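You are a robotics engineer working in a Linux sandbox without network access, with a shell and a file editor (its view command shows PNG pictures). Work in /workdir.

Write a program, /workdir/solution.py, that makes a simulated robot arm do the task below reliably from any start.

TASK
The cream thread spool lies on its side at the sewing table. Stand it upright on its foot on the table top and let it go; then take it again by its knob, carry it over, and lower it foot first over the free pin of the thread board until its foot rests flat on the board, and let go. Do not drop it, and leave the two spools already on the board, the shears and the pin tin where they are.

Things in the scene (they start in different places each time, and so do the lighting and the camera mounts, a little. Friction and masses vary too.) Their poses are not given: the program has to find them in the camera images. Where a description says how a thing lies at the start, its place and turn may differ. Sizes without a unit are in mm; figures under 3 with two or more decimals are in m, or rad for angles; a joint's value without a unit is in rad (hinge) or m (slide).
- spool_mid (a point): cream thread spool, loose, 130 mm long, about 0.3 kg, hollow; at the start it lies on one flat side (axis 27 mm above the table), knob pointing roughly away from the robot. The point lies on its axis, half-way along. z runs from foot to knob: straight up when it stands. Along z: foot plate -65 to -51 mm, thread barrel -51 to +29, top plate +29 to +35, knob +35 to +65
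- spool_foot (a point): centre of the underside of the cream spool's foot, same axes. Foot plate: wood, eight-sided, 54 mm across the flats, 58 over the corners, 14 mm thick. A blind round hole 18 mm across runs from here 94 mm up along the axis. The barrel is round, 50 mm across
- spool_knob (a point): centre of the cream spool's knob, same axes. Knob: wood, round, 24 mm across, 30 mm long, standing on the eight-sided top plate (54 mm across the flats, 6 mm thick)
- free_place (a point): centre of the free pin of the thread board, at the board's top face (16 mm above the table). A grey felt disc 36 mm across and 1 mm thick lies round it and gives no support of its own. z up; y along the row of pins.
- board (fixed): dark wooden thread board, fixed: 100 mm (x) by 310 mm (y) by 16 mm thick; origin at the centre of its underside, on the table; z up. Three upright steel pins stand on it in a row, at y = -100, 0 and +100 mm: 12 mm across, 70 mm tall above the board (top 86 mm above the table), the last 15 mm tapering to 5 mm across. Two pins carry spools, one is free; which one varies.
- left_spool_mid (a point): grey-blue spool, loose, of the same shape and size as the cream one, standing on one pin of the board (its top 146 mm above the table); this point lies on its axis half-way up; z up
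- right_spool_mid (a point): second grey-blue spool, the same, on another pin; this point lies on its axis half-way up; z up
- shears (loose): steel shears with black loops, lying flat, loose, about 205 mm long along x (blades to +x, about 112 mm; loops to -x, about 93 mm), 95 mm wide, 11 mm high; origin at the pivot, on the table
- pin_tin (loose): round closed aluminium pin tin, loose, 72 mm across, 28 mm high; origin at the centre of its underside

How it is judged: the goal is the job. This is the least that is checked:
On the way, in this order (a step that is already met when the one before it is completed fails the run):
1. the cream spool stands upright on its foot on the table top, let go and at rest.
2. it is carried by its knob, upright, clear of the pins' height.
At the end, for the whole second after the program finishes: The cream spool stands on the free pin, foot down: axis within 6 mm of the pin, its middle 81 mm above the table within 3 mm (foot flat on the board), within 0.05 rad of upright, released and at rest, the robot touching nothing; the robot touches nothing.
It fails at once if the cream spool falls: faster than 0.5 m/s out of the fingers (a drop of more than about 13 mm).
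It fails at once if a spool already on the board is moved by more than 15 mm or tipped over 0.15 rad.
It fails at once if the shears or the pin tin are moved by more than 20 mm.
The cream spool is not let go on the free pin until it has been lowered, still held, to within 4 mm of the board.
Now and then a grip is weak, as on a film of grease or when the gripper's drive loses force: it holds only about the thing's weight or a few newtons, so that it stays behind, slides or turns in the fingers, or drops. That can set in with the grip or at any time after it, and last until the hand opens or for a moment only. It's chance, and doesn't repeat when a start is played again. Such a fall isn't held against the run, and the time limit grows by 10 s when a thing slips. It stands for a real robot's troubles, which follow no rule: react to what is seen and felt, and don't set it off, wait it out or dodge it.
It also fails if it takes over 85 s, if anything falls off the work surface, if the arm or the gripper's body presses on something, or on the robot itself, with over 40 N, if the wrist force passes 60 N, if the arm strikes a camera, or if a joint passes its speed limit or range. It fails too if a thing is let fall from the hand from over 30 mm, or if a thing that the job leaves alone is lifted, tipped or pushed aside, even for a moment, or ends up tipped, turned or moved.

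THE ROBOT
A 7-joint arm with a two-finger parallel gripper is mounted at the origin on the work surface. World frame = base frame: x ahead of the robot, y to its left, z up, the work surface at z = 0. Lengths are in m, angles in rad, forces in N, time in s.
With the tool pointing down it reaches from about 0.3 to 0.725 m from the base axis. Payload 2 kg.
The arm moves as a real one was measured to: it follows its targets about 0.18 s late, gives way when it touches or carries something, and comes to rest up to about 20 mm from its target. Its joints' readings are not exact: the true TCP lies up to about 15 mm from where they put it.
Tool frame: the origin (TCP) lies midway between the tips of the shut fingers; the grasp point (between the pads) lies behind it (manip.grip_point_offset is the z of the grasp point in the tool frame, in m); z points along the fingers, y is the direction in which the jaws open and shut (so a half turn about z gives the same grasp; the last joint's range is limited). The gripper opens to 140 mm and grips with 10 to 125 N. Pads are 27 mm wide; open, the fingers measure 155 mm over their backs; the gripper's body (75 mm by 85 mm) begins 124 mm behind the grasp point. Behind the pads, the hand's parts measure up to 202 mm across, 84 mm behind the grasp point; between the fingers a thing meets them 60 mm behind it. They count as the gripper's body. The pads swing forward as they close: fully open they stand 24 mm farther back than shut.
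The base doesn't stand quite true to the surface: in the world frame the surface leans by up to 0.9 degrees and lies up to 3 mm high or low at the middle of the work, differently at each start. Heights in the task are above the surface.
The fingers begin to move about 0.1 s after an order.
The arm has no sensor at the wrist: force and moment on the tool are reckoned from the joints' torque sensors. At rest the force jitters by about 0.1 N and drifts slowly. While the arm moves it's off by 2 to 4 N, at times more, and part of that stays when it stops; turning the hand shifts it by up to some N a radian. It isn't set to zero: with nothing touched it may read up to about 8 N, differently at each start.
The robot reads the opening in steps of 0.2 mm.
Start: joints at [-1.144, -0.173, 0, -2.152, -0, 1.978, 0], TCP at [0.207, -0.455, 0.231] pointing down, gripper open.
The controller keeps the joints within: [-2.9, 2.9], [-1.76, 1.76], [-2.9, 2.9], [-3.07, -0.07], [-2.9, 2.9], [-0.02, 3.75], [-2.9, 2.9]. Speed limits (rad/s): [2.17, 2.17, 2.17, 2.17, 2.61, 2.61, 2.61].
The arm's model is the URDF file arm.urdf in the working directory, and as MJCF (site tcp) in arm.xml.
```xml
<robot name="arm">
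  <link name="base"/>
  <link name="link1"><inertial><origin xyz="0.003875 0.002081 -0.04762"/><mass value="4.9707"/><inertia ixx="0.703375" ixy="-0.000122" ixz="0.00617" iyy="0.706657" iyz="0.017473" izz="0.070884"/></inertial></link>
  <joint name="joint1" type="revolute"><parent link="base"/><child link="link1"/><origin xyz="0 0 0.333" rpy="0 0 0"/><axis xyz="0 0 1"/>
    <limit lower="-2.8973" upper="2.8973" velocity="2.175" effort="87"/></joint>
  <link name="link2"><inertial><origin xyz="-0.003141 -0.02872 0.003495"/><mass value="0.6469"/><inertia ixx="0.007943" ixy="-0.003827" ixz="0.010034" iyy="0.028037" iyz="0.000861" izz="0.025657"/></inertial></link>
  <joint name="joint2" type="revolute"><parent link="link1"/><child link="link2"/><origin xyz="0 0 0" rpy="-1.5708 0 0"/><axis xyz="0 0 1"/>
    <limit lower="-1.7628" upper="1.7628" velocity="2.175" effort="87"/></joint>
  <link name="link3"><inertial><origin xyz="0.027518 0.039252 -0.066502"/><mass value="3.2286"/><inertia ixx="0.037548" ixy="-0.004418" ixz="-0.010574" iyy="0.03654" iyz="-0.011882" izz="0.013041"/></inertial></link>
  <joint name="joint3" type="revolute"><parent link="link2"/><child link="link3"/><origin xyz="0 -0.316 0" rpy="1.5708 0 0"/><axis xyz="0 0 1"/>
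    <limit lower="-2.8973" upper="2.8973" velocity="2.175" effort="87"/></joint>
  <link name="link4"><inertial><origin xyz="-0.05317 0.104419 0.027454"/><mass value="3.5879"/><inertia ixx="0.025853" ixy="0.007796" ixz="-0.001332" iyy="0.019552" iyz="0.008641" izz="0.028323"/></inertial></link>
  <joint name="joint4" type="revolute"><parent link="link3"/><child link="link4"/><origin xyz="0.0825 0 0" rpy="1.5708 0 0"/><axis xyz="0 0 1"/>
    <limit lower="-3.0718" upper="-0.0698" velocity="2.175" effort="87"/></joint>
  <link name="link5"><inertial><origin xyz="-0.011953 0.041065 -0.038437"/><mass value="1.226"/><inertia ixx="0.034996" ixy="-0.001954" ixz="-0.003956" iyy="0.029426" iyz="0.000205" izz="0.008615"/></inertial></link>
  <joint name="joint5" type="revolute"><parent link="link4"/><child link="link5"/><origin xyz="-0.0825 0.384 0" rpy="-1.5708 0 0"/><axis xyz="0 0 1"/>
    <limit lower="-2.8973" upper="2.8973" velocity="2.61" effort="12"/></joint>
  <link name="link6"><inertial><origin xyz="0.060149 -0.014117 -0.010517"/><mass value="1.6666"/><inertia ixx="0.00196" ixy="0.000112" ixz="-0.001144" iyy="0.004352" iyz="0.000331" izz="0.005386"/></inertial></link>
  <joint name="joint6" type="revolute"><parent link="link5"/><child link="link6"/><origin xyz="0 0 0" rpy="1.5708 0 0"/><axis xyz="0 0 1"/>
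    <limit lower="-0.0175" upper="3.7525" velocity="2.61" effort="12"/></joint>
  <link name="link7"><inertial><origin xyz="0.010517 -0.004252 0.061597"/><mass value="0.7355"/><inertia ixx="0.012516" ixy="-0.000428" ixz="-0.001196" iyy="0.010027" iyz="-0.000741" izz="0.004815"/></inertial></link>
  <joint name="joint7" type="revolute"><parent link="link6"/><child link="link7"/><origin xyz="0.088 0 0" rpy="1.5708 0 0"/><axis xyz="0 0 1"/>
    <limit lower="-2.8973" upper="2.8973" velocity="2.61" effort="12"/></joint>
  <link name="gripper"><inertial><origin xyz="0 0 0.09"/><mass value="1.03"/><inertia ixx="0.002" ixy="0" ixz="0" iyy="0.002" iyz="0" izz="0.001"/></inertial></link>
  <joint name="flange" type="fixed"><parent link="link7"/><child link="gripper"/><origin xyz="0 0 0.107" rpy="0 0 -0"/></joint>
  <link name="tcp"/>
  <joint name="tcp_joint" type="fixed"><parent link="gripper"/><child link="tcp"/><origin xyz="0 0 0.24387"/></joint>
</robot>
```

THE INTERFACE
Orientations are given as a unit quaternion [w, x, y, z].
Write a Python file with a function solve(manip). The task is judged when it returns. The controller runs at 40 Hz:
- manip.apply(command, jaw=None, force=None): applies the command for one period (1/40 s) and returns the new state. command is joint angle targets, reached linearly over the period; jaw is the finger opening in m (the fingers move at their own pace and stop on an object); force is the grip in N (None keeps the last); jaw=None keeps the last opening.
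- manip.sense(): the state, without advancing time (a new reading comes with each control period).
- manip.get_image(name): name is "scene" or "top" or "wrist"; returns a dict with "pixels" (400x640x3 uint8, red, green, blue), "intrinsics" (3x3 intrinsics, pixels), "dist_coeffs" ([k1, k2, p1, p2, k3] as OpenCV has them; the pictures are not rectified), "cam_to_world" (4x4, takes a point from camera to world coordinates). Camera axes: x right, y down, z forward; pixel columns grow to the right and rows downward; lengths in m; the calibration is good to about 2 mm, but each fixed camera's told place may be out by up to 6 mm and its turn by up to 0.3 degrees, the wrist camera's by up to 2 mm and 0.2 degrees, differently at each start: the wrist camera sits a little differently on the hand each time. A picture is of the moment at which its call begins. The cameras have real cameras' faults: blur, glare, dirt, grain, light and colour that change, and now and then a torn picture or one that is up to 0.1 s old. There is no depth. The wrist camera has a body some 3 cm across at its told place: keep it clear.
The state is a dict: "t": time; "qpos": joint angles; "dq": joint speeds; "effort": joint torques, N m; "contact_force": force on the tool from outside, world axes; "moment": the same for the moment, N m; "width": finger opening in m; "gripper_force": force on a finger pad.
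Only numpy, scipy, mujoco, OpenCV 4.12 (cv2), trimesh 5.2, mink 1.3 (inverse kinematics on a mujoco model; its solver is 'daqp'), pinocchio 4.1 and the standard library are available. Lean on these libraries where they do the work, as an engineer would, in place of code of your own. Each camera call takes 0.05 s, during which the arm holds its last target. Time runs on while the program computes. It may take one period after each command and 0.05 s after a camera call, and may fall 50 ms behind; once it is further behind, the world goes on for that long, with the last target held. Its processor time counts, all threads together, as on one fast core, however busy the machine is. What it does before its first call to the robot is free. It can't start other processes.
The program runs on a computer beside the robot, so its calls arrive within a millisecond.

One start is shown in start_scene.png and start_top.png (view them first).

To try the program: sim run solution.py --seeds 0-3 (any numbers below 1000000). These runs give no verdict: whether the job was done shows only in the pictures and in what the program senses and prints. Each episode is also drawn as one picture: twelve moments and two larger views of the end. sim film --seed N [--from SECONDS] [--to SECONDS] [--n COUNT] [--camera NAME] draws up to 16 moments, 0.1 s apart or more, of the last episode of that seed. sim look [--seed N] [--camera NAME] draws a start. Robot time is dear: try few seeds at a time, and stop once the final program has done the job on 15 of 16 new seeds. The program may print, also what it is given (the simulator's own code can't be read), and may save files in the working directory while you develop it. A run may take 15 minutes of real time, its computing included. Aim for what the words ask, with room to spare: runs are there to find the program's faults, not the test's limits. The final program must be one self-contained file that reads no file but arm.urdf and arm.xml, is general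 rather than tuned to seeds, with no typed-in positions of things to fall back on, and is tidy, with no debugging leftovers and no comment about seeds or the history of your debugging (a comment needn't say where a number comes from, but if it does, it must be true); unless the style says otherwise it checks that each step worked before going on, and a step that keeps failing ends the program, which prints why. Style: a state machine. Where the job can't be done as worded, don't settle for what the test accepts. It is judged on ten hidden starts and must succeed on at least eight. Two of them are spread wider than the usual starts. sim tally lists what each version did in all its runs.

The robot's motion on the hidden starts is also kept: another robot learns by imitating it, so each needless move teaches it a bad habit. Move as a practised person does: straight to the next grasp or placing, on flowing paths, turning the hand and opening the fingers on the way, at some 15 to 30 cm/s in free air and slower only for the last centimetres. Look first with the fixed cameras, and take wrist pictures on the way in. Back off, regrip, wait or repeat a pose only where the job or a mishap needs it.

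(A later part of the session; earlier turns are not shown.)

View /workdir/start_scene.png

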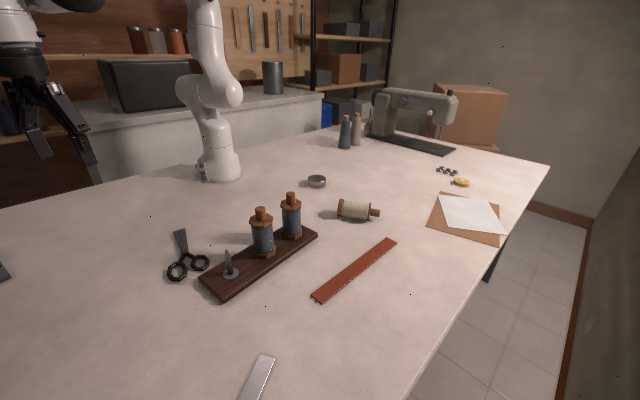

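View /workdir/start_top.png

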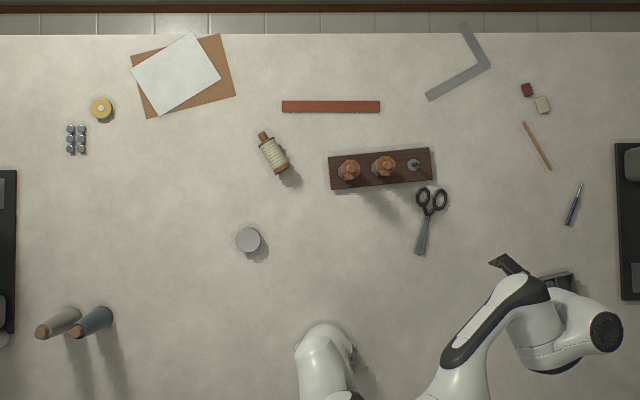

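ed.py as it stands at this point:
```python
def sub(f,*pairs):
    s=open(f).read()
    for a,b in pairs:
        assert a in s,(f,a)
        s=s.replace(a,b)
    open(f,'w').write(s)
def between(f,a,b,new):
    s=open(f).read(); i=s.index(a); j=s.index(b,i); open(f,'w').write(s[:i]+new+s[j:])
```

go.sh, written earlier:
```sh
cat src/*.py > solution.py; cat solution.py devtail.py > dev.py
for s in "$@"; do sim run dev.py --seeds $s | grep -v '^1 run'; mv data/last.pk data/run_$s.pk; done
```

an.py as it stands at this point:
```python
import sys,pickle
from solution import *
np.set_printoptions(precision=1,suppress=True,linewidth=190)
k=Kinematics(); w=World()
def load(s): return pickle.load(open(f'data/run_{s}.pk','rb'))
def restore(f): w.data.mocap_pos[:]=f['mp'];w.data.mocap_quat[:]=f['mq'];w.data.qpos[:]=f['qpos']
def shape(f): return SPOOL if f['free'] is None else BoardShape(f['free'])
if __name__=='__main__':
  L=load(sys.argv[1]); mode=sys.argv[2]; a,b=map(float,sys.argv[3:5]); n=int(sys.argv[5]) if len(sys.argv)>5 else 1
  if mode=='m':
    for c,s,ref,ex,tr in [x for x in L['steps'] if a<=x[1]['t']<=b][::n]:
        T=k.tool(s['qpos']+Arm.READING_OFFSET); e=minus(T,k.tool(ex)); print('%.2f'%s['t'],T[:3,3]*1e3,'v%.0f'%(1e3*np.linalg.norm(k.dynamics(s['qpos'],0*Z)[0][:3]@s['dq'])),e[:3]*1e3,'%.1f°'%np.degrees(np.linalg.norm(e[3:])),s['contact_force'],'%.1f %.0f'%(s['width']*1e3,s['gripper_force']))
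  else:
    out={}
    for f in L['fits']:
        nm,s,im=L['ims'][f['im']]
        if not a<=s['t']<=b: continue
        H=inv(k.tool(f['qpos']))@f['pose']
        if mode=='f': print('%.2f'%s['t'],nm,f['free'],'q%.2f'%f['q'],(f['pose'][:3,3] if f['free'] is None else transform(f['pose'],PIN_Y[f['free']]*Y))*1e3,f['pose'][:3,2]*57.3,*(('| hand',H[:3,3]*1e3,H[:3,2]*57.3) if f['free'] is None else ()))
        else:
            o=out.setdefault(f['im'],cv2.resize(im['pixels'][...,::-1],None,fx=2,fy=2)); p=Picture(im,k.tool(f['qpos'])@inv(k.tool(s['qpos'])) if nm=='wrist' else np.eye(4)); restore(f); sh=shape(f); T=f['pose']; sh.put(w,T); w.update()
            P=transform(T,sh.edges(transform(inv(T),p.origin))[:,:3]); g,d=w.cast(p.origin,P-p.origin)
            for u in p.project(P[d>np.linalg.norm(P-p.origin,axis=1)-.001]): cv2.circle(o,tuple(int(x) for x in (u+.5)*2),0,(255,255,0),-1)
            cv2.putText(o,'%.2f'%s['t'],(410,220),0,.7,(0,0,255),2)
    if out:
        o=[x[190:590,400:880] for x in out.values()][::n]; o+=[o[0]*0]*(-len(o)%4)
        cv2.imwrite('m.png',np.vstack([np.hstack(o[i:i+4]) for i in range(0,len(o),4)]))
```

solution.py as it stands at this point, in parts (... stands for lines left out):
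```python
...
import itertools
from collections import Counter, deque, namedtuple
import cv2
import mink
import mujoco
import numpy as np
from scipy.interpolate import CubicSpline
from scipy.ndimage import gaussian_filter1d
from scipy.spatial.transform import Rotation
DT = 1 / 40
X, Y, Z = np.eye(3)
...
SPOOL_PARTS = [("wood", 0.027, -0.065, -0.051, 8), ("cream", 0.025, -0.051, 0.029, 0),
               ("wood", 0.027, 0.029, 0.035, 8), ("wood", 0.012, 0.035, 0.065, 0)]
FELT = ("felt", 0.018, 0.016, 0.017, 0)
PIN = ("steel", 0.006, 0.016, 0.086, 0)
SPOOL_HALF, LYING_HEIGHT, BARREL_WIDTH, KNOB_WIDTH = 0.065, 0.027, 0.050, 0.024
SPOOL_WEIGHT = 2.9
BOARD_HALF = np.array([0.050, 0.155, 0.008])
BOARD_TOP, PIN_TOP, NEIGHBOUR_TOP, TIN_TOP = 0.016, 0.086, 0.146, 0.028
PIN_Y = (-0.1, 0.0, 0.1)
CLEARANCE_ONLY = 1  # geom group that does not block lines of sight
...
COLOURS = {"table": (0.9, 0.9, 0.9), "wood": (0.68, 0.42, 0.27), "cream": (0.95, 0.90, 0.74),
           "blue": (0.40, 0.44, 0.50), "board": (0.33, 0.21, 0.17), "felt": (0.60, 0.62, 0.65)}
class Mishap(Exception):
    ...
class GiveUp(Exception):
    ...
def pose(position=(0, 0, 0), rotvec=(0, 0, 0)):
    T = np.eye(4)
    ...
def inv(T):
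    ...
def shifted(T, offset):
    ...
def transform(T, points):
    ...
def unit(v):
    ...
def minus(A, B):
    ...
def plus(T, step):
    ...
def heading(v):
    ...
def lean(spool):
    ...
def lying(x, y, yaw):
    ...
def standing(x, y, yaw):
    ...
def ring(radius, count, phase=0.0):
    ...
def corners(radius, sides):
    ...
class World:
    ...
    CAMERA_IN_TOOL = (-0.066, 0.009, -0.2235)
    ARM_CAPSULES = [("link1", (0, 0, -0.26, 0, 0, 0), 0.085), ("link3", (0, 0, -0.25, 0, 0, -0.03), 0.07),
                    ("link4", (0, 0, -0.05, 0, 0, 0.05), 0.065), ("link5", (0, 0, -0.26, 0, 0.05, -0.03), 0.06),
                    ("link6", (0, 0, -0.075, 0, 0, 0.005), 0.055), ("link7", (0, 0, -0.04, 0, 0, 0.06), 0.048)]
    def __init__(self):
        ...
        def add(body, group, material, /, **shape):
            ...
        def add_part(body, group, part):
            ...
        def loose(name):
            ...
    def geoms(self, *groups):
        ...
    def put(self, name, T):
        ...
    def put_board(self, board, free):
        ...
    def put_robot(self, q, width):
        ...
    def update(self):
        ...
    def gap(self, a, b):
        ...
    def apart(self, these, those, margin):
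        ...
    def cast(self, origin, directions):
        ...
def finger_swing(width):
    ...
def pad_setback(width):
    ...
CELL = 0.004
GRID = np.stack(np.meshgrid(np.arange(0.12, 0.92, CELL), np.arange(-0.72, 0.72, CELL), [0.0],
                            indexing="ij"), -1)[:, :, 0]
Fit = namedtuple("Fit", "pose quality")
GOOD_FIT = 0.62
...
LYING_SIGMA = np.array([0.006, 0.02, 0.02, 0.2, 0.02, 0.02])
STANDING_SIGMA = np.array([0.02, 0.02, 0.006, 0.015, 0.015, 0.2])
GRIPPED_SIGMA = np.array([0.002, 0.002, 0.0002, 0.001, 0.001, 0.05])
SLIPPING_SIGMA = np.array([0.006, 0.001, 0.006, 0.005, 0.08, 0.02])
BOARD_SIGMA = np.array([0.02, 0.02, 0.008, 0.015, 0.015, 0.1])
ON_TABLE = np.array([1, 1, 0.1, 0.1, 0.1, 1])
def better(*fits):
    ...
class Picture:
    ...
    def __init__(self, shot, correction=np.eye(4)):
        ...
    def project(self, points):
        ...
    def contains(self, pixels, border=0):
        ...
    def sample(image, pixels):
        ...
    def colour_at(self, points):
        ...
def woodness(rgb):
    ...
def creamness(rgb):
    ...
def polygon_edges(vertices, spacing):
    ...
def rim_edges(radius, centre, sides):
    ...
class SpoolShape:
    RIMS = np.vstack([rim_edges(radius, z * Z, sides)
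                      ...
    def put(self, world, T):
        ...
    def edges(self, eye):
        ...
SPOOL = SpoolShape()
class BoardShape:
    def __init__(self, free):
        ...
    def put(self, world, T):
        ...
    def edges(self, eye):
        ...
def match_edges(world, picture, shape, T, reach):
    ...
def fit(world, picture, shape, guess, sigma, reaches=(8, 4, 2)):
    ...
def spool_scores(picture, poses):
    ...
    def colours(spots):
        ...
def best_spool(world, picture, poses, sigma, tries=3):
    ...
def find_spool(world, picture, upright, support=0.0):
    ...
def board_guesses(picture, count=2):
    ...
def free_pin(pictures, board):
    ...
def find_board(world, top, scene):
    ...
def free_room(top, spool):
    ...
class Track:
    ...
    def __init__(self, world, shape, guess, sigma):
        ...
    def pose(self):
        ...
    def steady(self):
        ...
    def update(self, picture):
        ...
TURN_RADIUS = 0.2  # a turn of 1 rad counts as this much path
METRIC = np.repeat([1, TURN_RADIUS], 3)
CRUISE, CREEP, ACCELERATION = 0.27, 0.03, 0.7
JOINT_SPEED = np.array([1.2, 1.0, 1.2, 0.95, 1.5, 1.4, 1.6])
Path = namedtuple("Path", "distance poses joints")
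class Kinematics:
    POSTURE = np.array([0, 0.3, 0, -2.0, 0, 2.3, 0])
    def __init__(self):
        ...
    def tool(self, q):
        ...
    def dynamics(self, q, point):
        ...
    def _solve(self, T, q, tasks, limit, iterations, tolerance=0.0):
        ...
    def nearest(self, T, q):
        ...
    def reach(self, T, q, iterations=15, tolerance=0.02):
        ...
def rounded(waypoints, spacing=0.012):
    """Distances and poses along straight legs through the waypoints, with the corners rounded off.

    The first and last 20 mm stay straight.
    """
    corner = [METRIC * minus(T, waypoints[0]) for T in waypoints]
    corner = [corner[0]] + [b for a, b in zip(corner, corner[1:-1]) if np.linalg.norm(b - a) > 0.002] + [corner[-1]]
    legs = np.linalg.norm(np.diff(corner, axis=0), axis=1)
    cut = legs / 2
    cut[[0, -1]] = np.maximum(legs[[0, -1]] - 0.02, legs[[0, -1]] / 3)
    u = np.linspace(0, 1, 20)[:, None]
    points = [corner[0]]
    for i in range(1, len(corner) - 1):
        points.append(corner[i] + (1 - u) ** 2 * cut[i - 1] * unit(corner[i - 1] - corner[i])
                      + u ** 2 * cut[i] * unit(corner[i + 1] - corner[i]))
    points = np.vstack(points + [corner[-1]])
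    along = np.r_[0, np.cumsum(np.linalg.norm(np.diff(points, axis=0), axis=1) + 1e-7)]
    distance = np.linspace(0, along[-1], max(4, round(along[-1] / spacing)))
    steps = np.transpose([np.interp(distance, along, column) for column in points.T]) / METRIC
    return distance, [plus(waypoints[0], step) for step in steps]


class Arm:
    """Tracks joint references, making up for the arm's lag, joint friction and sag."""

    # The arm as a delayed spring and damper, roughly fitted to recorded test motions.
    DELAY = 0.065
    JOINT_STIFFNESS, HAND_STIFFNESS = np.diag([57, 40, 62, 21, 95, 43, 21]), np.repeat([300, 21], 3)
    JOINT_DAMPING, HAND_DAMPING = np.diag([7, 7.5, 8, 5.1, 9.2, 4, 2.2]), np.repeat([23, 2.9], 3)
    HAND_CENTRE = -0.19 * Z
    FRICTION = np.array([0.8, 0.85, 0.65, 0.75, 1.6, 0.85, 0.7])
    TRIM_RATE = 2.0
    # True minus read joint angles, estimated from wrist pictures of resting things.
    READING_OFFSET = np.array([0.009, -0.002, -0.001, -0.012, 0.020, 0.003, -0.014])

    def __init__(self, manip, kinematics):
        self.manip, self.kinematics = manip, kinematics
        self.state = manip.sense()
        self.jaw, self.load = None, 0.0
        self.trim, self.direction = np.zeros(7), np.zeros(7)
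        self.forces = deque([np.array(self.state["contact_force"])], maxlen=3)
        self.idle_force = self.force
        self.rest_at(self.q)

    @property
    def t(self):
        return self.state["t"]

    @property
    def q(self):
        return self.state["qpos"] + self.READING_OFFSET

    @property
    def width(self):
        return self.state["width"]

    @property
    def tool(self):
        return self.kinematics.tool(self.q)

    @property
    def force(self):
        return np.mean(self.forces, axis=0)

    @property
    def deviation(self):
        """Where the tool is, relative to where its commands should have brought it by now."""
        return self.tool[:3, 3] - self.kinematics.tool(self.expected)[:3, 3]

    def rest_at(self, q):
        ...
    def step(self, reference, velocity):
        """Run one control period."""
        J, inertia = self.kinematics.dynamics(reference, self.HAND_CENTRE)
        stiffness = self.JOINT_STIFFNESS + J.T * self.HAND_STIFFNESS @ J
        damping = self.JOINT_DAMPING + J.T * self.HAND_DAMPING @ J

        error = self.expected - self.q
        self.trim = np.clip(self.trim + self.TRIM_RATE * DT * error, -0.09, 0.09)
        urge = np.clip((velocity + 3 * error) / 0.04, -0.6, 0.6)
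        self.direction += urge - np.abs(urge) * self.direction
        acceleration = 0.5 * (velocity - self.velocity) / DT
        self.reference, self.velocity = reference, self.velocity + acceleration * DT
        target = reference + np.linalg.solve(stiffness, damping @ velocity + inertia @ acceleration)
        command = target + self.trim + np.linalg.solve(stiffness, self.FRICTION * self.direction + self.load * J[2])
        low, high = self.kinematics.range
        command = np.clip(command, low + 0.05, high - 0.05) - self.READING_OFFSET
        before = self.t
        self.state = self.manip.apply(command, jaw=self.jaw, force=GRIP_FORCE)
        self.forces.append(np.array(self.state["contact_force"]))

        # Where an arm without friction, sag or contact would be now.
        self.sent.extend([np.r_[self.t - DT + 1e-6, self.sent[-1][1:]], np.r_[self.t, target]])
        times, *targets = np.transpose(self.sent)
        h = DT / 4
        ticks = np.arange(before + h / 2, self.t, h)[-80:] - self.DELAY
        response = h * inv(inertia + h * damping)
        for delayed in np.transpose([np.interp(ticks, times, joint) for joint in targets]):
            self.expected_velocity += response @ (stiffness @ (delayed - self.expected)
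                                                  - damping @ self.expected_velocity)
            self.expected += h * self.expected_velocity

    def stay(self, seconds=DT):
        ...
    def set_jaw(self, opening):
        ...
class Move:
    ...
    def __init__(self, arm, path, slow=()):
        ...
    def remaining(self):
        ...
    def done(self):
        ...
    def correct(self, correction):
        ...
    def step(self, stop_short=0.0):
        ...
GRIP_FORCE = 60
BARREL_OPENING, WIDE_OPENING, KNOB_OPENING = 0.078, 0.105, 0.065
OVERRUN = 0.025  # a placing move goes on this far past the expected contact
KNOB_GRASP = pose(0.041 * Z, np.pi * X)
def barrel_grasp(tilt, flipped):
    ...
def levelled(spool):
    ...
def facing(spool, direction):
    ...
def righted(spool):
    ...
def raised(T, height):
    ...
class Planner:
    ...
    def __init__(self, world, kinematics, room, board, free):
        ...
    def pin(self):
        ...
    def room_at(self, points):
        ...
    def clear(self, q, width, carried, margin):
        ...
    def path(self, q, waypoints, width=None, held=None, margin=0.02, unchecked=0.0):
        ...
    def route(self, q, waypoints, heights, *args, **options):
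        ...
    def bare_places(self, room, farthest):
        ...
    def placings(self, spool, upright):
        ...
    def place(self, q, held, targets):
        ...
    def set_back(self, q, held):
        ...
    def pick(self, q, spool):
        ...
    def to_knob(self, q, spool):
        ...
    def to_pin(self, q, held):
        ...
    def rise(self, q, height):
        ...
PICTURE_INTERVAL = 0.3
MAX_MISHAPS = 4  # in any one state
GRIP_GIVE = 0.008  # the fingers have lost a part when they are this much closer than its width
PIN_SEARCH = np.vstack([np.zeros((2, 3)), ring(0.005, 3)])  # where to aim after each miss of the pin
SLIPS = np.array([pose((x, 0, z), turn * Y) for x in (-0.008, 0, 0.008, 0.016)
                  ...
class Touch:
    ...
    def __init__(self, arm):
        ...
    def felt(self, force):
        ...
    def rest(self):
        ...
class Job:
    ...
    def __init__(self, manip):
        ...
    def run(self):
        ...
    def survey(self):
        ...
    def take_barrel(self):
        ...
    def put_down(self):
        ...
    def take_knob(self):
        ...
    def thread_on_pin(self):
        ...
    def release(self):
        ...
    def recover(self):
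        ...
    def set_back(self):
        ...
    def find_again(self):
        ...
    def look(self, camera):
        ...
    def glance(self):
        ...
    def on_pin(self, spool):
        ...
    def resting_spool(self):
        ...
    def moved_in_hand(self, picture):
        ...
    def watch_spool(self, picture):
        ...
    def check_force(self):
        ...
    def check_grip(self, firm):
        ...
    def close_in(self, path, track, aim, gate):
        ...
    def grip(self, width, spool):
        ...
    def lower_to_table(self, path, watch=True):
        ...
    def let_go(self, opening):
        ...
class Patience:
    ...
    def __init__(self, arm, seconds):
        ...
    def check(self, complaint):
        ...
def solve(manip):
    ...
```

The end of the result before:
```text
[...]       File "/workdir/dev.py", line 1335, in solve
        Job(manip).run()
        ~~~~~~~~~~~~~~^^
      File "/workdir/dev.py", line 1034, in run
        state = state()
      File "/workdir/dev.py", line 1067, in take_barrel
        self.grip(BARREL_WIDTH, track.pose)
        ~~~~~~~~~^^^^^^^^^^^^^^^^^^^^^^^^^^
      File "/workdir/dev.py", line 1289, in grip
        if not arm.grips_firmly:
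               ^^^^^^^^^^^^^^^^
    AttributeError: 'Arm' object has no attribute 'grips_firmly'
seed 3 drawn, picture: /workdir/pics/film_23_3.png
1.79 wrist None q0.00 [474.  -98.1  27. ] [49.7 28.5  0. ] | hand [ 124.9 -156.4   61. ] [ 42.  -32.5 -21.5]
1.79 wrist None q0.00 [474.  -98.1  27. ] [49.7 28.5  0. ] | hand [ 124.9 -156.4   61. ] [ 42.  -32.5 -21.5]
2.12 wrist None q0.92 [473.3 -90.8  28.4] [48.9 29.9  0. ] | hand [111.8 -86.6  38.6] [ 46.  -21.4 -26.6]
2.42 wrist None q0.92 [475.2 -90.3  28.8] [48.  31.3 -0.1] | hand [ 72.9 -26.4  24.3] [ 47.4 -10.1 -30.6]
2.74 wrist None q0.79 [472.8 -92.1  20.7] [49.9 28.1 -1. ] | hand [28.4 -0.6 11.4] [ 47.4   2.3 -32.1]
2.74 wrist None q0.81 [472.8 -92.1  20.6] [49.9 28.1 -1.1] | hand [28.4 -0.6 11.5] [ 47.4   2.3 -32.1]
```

```bash
cd /workdir; python - <<'E'
from ed import *
sub('src/c_motion.py',("    @property\n    def deviation","    @property\n    def grips_firmly(self):\n        return max(self.squeezes) > 0.5 * GRIP_FORCE\n\n    @property\n    def deviation"),
("        self.idle_force","        self.squeezes = deque([0.0], maxlen=3)\n        self.idle_force"),
('        self.forces.append(np.array(self.state["contact_force"]))\n','        self.forces.append(np.array(self.state["contact_force"]))\n        self.squeezes.append(self.state["gripper_force"])\n'))
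E
cat > lint.py <<'E'
import ast,builtins,re
src=open('solution.py').read();t=ast.parse(src);N=list(ast.walk(t))
d={n.name for n in N if isinstance(n,(ast.FunctionDef,ast.ClassDef,ast.ExceptHandler))}|{n.attr for n in N if isinstance(n,ast.Attribute) and isinstance(n.ctx,ast.Store)}|{n.id for n in N if isinstance(n,ast.Name) and isinstance(n.ctx,ast.Store)}|{n.arg for n in N if isinstance(n,ast.arg)}|{n.asname or n.name for n in N if isinstance(n,ast.alias)}
print('undefined',{n.id for n in N if isinstance(n,ast.Name)}-d-set(dir(builtins)),set(re.findall(r'(?=\b(?:self|arm|planner|move|track|world|kinematics|touch|picture)\.(\w+))',src))-d)
print('unused',[n for n in d if n and len(re.findall(r'\b'+n+r'\b',src))<2],'long',[i+1 for i,l in enumerate(src.split('\n')) if len(l)>120])
E
bash go.sh; python lint.py; bash go.sh 3 1 4 5
```

```text
undefined set() {'xml'}
unused [] long [386]
seed 3: ran (15.63 s, 0.08 s of it while the program computed)
  peaks (forces smoothed over 0.04 s; joint_speed as a share of its limit): {'wrist_N': 6.16, 'joint_speed': 0.81}
  printed:
      0.0 s  survey
      0.0 s  take_barrel
      3.4 s  put_down
      6.6 s  take_knob
      8.7 s  thread_on_pin
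     13.2 s  the foot met the board -3.2 mm from the height seen
     13.2 s  release
    Done: the cream spool stands on the free pin.
seed 3 drawn, picture: /workdir/pics/film_24_3.png
seed 1: ran (18.39 s, 0.14 s of it while the program computed)
  peaks (forces smoothed over 0.04 s; joint_speed as a share of its limit): {'wrist_N': 6.77, 'joint_speed': 0.74}
  printed:
      0.0 s  survey
      0.0 s  take_barrel
      4.7 s  put_down
      8.9 s  take_knob
     11.2 s  thread_on_pin
     15.9 s  the foot met the board -2.0 mm from the height seen
     15.9 s  release
    Done: the cream spool stands on the free pin.
seed 1 drawn, picture: /workdir/pics/film_25_1.png
seed 4: ran (15.89 s, 0.09 s of it while the program computed)
  peaks (forces smoothed over 0.04 s; joint_speed as a share of its limit): {'wrist_N': 6.44, 'joint_speed': 0.79}
  printed:
      0.0 s  survey
      0.0 s  take_barrel
      3.0 s  put_down
      6.6 s  take_knob
      8.7 s  thread_on_pin
     13.5 s  the foot met the board -1.8 mm from the height seen
     13.5 s  release
    Done: the cream spool stands on the free pin.
seed 4 drawn, picture: /workdir/pics/film_26_4.png
seed 5: ran (16.34 s, 0.12 s of it while the program computed)
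  peaks (forces smoothed over 0.04 s; joint_speed as a share of its limit): {'wrist_N': 15.12, 'joint_speed': 0.75}
  printed:
      0.0 s  survey
      0.0 s  take_barrel
      3.0 s  put_down
      7.1 s  take_knob
      9.3 s  thread_on_pin
     14.7 s  thread_on_pin did not work: the board was not felt
     14.7 s  recover
     15.0 s  thread_on_pin
    Giving up: the free pin is out of reach
seed 5 drawn, picture: /workdir/pics/film_27_5.png
```

```bash
cd /workdir; python an.py 5 m 11.6 15 3;  python an.py 5 f 7 15; python an.py 4 m 5.6 7 2; python an.py 4 f 10 15;python an.py 1 f 13 19 | grep -v "None q0.[0-5]"
```

```text
11.62 [492.  228.9 291.5] v230 [-0.7 -2.   0.6] 0.3° [-0.2 -2.4 -2.4] 20.9 59
11.69 [489.1 245.3 287.5] v224 [-0.2 -2.1  0.4] 0.2° [-0.9 -3.7 -1.3] 20.9 59
11.77 [487.  257.9 280.6] v174 [ 0.1 -1.9  0.6] 0.4° [-3.6 -2.2 -1.7] 20.9 59
11.89 [486.2 259.7 260.8] v204 [0.1 0.2 1.3] 0.7° [-2.  -3.1 -2.1] 20.9 59
11.97 [486.1 255.2 246.7] v177 [0.  1.3 1.3] 0.7° [-1.2 -4.8 -3.6] 20.9 59
12.04 [486.4 254.  236.8] v97 [0.  2.  1.1] 0.4° [-0.1 -4.4 -4.4] 20.9 59
12.12 [486.3 255.3 231. ] v67 [-0.   2.2  1. ] 0.3° [ 0.9 -5.2 -3.6] 20.9 59
12.24 [485.1 258.1 225. ] v40 [-0.2  1.5  0.6] 0.1° [ 0.4 -4.2 -3.4] 20.9 59
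12.32 [484.4 259.  223.8] v11 [ 0.2  0.9 -0.1] 0.1° [-0.5 -4.7 -3.6] 20.9 59
12.39 [484.1 259.3 223.8] v4 [ 0.7  0.5 -0.9] 0.1° [-0.2 -5.  -3.1] 20.9 59
12.52 [483.8 258.8 222.5] v17 [ 0.9  0.  -2.1] 0.2° [-0.5 -4.5 -3.4] 20.9 59
12.59 [483.5 258.1 221.7] v9 [ 0.9 -0.1 -2.4] 0.2° [-0.3 -4.2 -2.5] 20.9 59
12.67 [483.2 257.8 220.9] v18 [ 0.5 -0.1 -2. ] 0.3° [-0.8 -4.9 -2.8] 20.9 59
12.74 [483.  257.7 219.5] v20 [ 0.4 -0.  -1.5] 0.2° [-1.  -4.  -2.6] 20.9 59
12.82 [482.9 257.8 217.9] v22 [ 0.3  0.2 -0.9] 0.2° [-1.5 -4.1 -2. ] 20.9 59
12.89 [482.7 257.9 216.3] v22 [ 0.3  0.2 -0.3] 0.1° [-1.2 -4.1 -2.2] 20.9 59
12.97 [482.6 257.9 214.4] v27 [0.1 0.1 0.1] 0.1° [-0.8 -4.2 -2.1] 20.9 59
13.04 [482.3 257.8 212. ] v37 [-0.1 -0.1  0.5] 0.1° [-1.1 -4.3 -2.2] 20.9 59
13.12 [481.9 257.6 208.9] v50 [-0.5 -0.4  0.8] 0.1° [-1.3 -4.7 -2.9] 20.9 59
13.19 [481.6 257.4 204.6] v65 [-0.8 -0.6  1.1] 0.1° [-0.9 -4.6 -2.8] 20.9 59
13.27 [481.5 257.3 199. ] v84 [-0.9 -0.7  1.1] 0.1° [-0.9 -5.4 -2.9] 20.9 59
13.34 [481.5 257.3 192. ] v107 [-0.9 -0.7  1.1] 0.1° [ 0.3 -5.7 -2.5] 20.9 59
13.42 [483.6 258.7 190.6] v43 [1.2 0.7 8.6] 0.5° [-0.6 -5.9 -0.6] 20.9 59
13.49 [484.3 259.2 185.1] v106 [ 2.2  1.4 12. ] 0.8° [-0.5 -5.3 -2.9] 20.9 59
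13.57 [485.2 259.4 176.8] v116 [ 3.3  1.6 10.5] 1.0° [ 0.3 -4.7 -3. ] 20.9 59
13.64 [486.  259.4 168.3] v111 [4.  1.6 6.8] 1.0° [ 0.9 -4.4 -2.9] 20.9 59
13.72 [486.2 259.6 160.6] v94 [3.9 1.7 2.3] 0.8° [ 0.4 -4.6 -3.9] 20.9 59
13.79 [486.3 259.8 154.5] v70 [ 3.9  1.8 -1.5] 0.6° [ 1.9 -4.  -4. ] 20.9 59
13.87 [486.4 260.  150.1] v47 [ 3.9  1.9 -4. ] 0.5° [ 2.4 -4.  -3.3] 20.9 59
13.94 [486.5 260.1 147.3] v30 [ 4.   2.  -4.9] 0.4° [ 2.1 -4.1 -2.5] 20.9 59
14.02 [486.5 260.1 145.5] v20 [ 4.   2.  -4.7] 0.3° [ 2.6 -4.  -1.5] 20.9 59
14.09 [486.4 260.1 144.4] v10 [ 4.   2.1 -3.4] 0.3° [ 2.3 -4.4 -1.6] 20.9 59
14.17 [486.3 260.1 143.6] v10 [ 4.   2.1 -1.7] 0.4° [ 2.3 -3.8 -1.4] 20.9 59
14.24 [486.2 260.1 142.8] v13 [ 3.9  2.1 -0.1] 0.5° [ 2.7 -3.6 -1.3] 20.9 59
14.32 [486.1 260.  141.7] v16 [3.8 2.  1.3] 0.5° [ 2.9 -3.7 -1.6] 20.9 59
14.39 [486.  259.9 140.4] v21 [3.7 2.  2.2] 0.6° [ 2.8 -3.5 -1.9] 20.9 59
14.47 [485.9 259.9 138.5] v27 [3.6 1.9 2.7] 0.6° [ 2.7 -3.6 -1.6] 20.9 59
14.54 [486.  259.9 136.3] v32 [3.6 1.9 2.7] 0.6° [ 2.5 -3.3 -1.2] 20.9 59
14.62 [486.  260.  133.8] v34 [3.6 2.  2.4] 0.6° [ 2.6 -2.5 -1.7] 20.9 59
14.69 [486.  260.  131.2] v35 [3.6 2.  2. ] 0.6° [ 2.6 -3.1 -1.9] 20.9 59
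14.77 [486.  260.  128.6] v34 [3.7 2.  1.6] 0.6° [ 2.1 -3.3 -0.7] 20.9 59
14.84 [486.1 260.  126.6] v16 [3.8 2.1 1.3] 0.6° [ 2.1 -2.9 -1. ] 20.9 59
14.92 [486. 260. 126.] v1 [3.8 2.  1.1] 0.5° [ 2.4 -2.5 -0.3] 20.9 59
14.99 [486. 260. 126.] v0 [3.7 2.  1. ] 0.5° [ 2.4 -2.5 -0.8] 20.9 59
7.07 wrist None q0.76 [ 567.4 -163.    60.8] [ 0.3 -0.3 57.3] | hand [  0.5  -0.1 -22.2] [ 53.4   0.4 -20.9]
7.07 wrist None q0.77 [ 567.2 -163.2   60.8] [ 0.3 -0.3 57.3] | hand [  0.4  -0.1 -22.4] [ 53.4   0.4 -20.9]
7.39 wrist None q0.77 [ 567.3 -163.3   61. ] [ 0.5 -0.2 57.3] | hand [ -6.3  -2.2 -18. ] [ 52.2   0.8 -23.7]
7.39 wrist None q0.76 [ 565.9 -164.8   61. ] [ 0.5 -0.2 57.3] | hand [ -7.2  -2.1 -19.9] [ 52.2   0.9 -23.7]
7.72 wrist None q0.74 [ 567.6 -163.3   60.6] [-0.2 -0.7 57.3] | hand [-21.3  -0.3   1.3] [ 37.9   0.6 -43. ]
7.72 wrist None q0.71 [ 567.6 -163.3   60.6] [-0.2 -0.7 57.3] | hand [-21.3  -0.3   1.3] [ 37.9   0.6 -43. ]
8.04 wrist None q0.83 [ 569.6 -161.9   58. ] [-0.5 -0.9 57.3] | hand [-6.4  2.4 19.4] [ 21.5  -0.  -53.1]
8.37 wrist None q0.77 [ 568.6 -163.2   57.4] [-0.6 -0.8 57.3] | hand [-5.2 -0.5 40.9] [  6.9   0.5 -56.9]
8.37 wrist None q0.78 [ 568.5 -163.2   57.4] [-0.5 -0.8 57.3] | hand [-5.2 -0.6 41. ] [  6.9   0.5 -56.9]
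9.29 wrist None q0.65 [ 567.1 -163.2   58. ] [-0.7 -0.6 57.3] | hand [-0.3 -0.9 42.6] [ -1.2  -0.  -57.3]
9.62 wrist None q0.77 [ 568.2 -164.7   72.4] [ 0.2  0.4 57.3] | hand [-1.2 -0.8 41. ] [  0.1  -0.1 -57.3]
9.92 wrist None q0.88 [ 566.  -155.6  147.4] [-0.8 -0.8 57.3] | hand [-0.6 -0.9 40.2] [ -1.5  -0.  -57.3]
10.24 wrist None q0.89 [ 555.  -105.9  216.9] [-0.5 -0.6 57.3] | hand [-0.6 -0.9 40. ] [ -1.4  -0.  -57.3]
10.54 wrist None q0.27 [539.6 -40.2 247.3] [-0.1 -0.2 57.3] | hand [-3.5 -1.4 42.8] [ -1.1  -0.  -57.3]
10.87 wrist None q0.71 [529.1  40.6 261.2] [-1.9 -0.6 57.3] | hand [-0.4 -0.8 37.7] [ -3.   -0.  -57.2]
11.17 wrist 2 q0.85 [486.3 259.4   4.5] [-0.1  0.2 57.3]
11.17 wrist None q0.70 [514.6 116.1 259.1] [-2.  -0.4 57.3] | hand [-0.2 -0.6 38.1] [ -3.1   0.  -57.2]
11.49 wrist 2 q0.81 [483.3 257.6  16. ] [-0.2 -0.  57.3]
11.49 wrist None q0.75 [497.1 198.2 259.8] [-2.7 -0.3 57.2] | hand [-1.2 -0.8 35.4] [ -3.6   0.  -57.2]
11.79 wrist 2 q0.86 [481.1 258.7  27.6] [-0.1  0.1 57.3]
11.79 wrist None q0.80 [485.  261.5 240.5] [-1.6  0.  57.3] | hand [-0.8 -1.2 36.9] [ -2.7   0.  -57.2]
12.12 wrist 2 q0.80 [481.3 259.2  26.2] [-0.1 -0.  57.3]
12.12 wrist None q0.80 [484.3 256.6 194.5] [-1.2  0.1 57.3] | hand [-1.1 -1.5 36.5] [ -2.5   0.  -57.2]
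12.42 wrist 2 q0.74 [480.3 258.9  29.6] [-0.2 -0.1 57.3]
12.42 wrist 2 q0.73 [480.4 259.   28.8] [-0.2 -0.1 57.3]
12.42 wrist None q0.72 [482.4 260.4 186.3] [-1.4  0.  57.3] | hand [-0.9 -1.2 37.4] [ -2.6   0.  -57.2]
14.99 wrist None q0.60 [484.9 261.3  88.5] [-1.9 -0.3 57.3] | hand [-0.6 -1.2 37.6] [ -2.7  -0.  -57.2]
5.62 [ 636.5 -207.4   66.6] v42 [ 0.4 -0.7 -0.3] 0.4° [-1.2 -0.8 -3. ] 47.4 61
5.67 [ 637.1 -206.8   65. ] v31 [ 0.  -0.7 -0.6] 0.4° [-0.8 -1.  -3.1] 47.4 61
5.72 [ 637.4 -206.4   63.6] v30 [-0.4 -0.6 -0.9] 0.4° [-0.5 -0.7 -2.4] 47.4 61
5.77 [ 637.4 -206.    62.1] v33 [-0.8 -0.5 -1.2] 0.4° [-0.8 -0.5 -2.8] 47.4 61
5.82 [ 637.1 -205.8   60.5] v35 [-1.1 -0.3 -1.5] 0.4° [-0.8 -0.7 -2.5] 47.4 61
5.87 [ 636.8 -205.7   58.8] v36 [-1.4 -0.2 -1.7] 0.3° [ 0.2 -0.8 -2.7] 47.4 61
5.92 [ 636.4 -205.6   57. ] v37 [-1.6 -0.1 -1.9] 0.3° [-0.8 -0.5 -2.3] 47.4 61
5.97 [ 636.1 -205.6   55.2] v18 [-1.7 -0.  -1.9] 0.3° [-4.7 -3.7  1.1] 47.4 62
6.02 [ 636.6 -205.3   55.2] v11 [-0.9  0.3  0.1] 0.1° [-1.3 -0.4  0.3] 47.4 61
6.07 [ 637.  -205.3   55.4] v8 [-0.3  0.3  2.2] 0.2° [-1.4 -0.6 -0.4] 47.4 61
6.12 [ 637.4 -205.5   55.5] v9 [0.3 0.2 4.2] 0.4° [-1.8 -0.5 -0.1] 47.4 61
6.17 [ 638.  -205.8   55.6] v15 [ 0.9 -0.2  6.1] 0.5° [-2.1 -0.4  1. ] 47.4 61
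6.22 [ 638.6 -205.9   55.6] v12 [ 1.6 -0.3  7.9] 0.5° [-1.9 -0.8  1.6] 47.4 61
6.27 [ 639.2 -205.8   55.6] v12 [ 2.2 -0.3  9.6] 0.6° [-1.9 -1.1  2.1] 47.4 61
6.32 [ 639.8 -205.8   55.6] v11 [ 0.6  0.1 -0. ] 0.1° [-2.8 -1.5  3.8] 47.4 61
6.37 [ 640.3 -205.8   55.7] v9 [ 1.1 -0.   0.1] 0.1° [-2.5 -2.   2.3] 47.4 61
6.42 [ 640.4 -205.7   55.7] v4 [1.2 0.1 0.1] 0.1° [-1.4 -2.6 -0.8] 57.3 0
6.47 [ 640.4 -205.7   55.6] v4 [ 1.1  0.2 -0. ] 0.1° [-1.8 -1.7 -0.7] 69.7 0
6.52 [ 640.4 -205.7   55.6] v2 [1.2 0.1 0. ] 0.1° [-1.5 -1.7 -0.3] 82.2 0
6.57 [ 640.4 -205.7   55.6] v1 [1.2 0.1 0. ] 0.1° [-1.7 -1.9 -0.4] 94.6 0
6.67 [ 640.4 -205.7   55.6] v0 [ 1.1  0.1 -0. ] 0.1° [-1.3 -1.9 -0.5] 105.0 0
6.72 [ 640.4 -205.7   55.6] v1 [1.2 0.1 0. ] 0.1° [-1.4 -2.1 -1. ] 105.0 0
6.77 [ 640.6 -205.6   56.2] v20 [1.9 0.6 1.1] 0.4° [-1.5 -2.  -2.2] 105.0 0
6.82 [ 640.7 -206.    57.4] v28 [2.8 1.1 2.5] 0.9° [-0.9 -1.5 -3.2] 105.0 0
6.87 [ 640.4 -206.7   58.6] v35 [3.3 1.5 3.3] 1.2° [-0.5 -2.3 -3.7] 105.0 0
6.92 [ 639.7 -207.5   60.2] v44 [3.3 1.8 3.2] 1.3° [-0.2 -2.5 -3.2] 105.0 0
10.27 wrist None q0.70 [613.    6.1 229.5] [ 0.3  0.4 57.3] | hand [-2.1 -0.1 40.6] [  0.1  -0.1 -57.3]
10.57 wrist 2 q0.94 [611.4 210.1   1.2] [ 0.1  0.4 57.3]
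10.57 wrist None q0.69 [609.2  77.6 238.9] [ 1.   0.2 57.3] | hand [-2.5 -0.1 39.9] [  1.   -0.  -57.3]
10.89 wrist 2 q0.99 [611.2 211.5   1.1] [ 0.1  0.5 57.3]
10.89 wrist None q0.62 [609.8 155.1 245.1] [ 1.3 -0.3 57.3] | hand [-2.5 -0.4 40.1] [  1.5   0.1 -57.3]
11.19 wrist 2 q0.97 [610.5 210.1   9.3] [-0.2  0.4 57.3]
11.19 wrist None q0.72 [609.5 213.6 228. ] [ 0.9 -0.1 57.3] | hand [-2.1 -0.8 40.7] [  0.8   0.  -57.3]
11.52 wrist 2 q0.99 [611.2 211.1   2.1] [-0.2  0.3 57.3]
11.52 wrist None q0.80 [610.7 210.4 176.8] [ 1.1 -0.1 57.3] | hand [-2.2 -1.2 40.2] [  0.8   0.  -57.3]
13.74 wrist None q0.74 [610.6 212.2  84.7] [-0.1 -0.8 57.3] | hand [-1.7 -1.3 36.6] [  0.    0.8 -57.3]
13.74 wrist None q0.81 [610.5 212.4  85.2] [-0.1 -0.9 57.3] | hand [-1.9 -1.4 36. ] [  0.    1.  -57.3]
14.04 wrist None q0.84 [610.9 212.2  84.2] [-0.1 -0.6 57.3] | hand [-3.8  0.8 47.9] [  0.2   0.4 -57.3]
13.05 wrist 0 q0.94 [ 376.8 -307.4    2. ] [ 0.1  0.3 57.3]
13.05 wrist None q0.76 [ 434.5 -181.5  238.3] [-0.1 -0.1 57.3] | hand [-1.1  0.9 39. ] [ -0.8  -0.  -57.3]
13.38 wrist 0 q0.90 [ 376.  -307.9    6.4] [-0.1  0.3 57.3]
13.38 wrist None q0.78 [ 401.9 -254.3  245.3] [-2.2 -0.3 57.3] | hand [ 0.2  1.1 38.9] [ -2.7  -0.  -57.2]
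13.68 wrist 0 q0.97 [ 376.3 -310.     3.2] [-0.3  0.2 57.3]
13.68 wrist None q0.82 [ 371.1 -310.4  231.7] [-1.  -0.1 57.3] | hand [-1.   0.8 37.7] [ -1.9  -0.  -57.3]
14.00 wrist 0 q0.95 [ 376.4 -310.4    3.1] [-0.2 -0.  57.3]
14.00 wrist None q0.92 [ 374.7 -308.9  180.9] [-0.9  0.1 57.3] | hand [-0.8  0.7 38.1] [ -1.9  -0.  -57.3]
16.18 wrist None q0.78 [ 377.  -309.    82.6] [-0.8 -0.  57.3] | hand [-0.1  0.5 41.3] [ -1.5  -0.1 -57.3]
16.18 wrist None q0.78 [ 377.1 -309.1   82.5] [-0.8 -0.  57.3] | hand [-0.1  0.5 41.4] [ -1.5  -0.1 -57.3]
16.48 wrist None q0.65 [ 377.8 -309.1   80.7] [-0.1  0.1 57.3] | hand [-1.6 -1.8 54.1] [ -0.6   0.2 -57.3]
16.48 wrist None q0.66 [ 377.8 -309.1   80.8] [-0.1  0.1 57.3] | hand [-1.6 -1.8 54. ] [ -0.6   0.2 -57.3]
```

```bash
cd /workdir; sed -i 's/x\[190:590,400:880\]/x[190:590,int(os.environ.get("X0",400)):][:,:480]/; s/^import sys/import os,sys/' an.py; X0=300 python an.py 5 i 11 12.2; python cal.py 0 1 2 3 4 5
```

View /workdir/m.png

```text
0 14 chi 1.0 [ 0.7  2.   1.5 -0.4  2.7  0.9  1.5] [-0.5 -0.1  0.5] table [ 1.2  0.5 -0.2]
1 22 chi 2.8 [ 0.8 -0.8  6.  -0.8 -2.3  1.   1.8] [-0.7 -0.8 -0.1] table [-0.6 -0.1  0.4]
2 25 chi 3.5 [ 0.6 -2.8  0.8  1.3 -1.3 -0.9  0.3] [-0.8  0.7 -0.2] table [-1.   0.2 -0.2]
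3 17 chi 1.4 [-1.8  0.1 -3.7 -1.9  2.3 -1.5 -2.3] [-0.4  0.2 -1.2] table [-1.9  0.2 -0.6]
4 21 chi 4.4 [-0.6  0.8 -2.8  0.3  0.3  2.   0.1] [ 0.3 -0.6  0.4] table [ 0.4 -0.3  0.2]
5 24 chi 10.9 [ 0.9  0.6 -2.   0.6 -0.1 -1.4 -2.6] [1.1 0.3 0.3] table [-1.5  0.8 -0.3]
[  8.3  -1.8  -3.2 -12.8  21.6   3.1 -16.4] [3.6 3.2 2.8 3.3 1.9 2.2 2.3]
```

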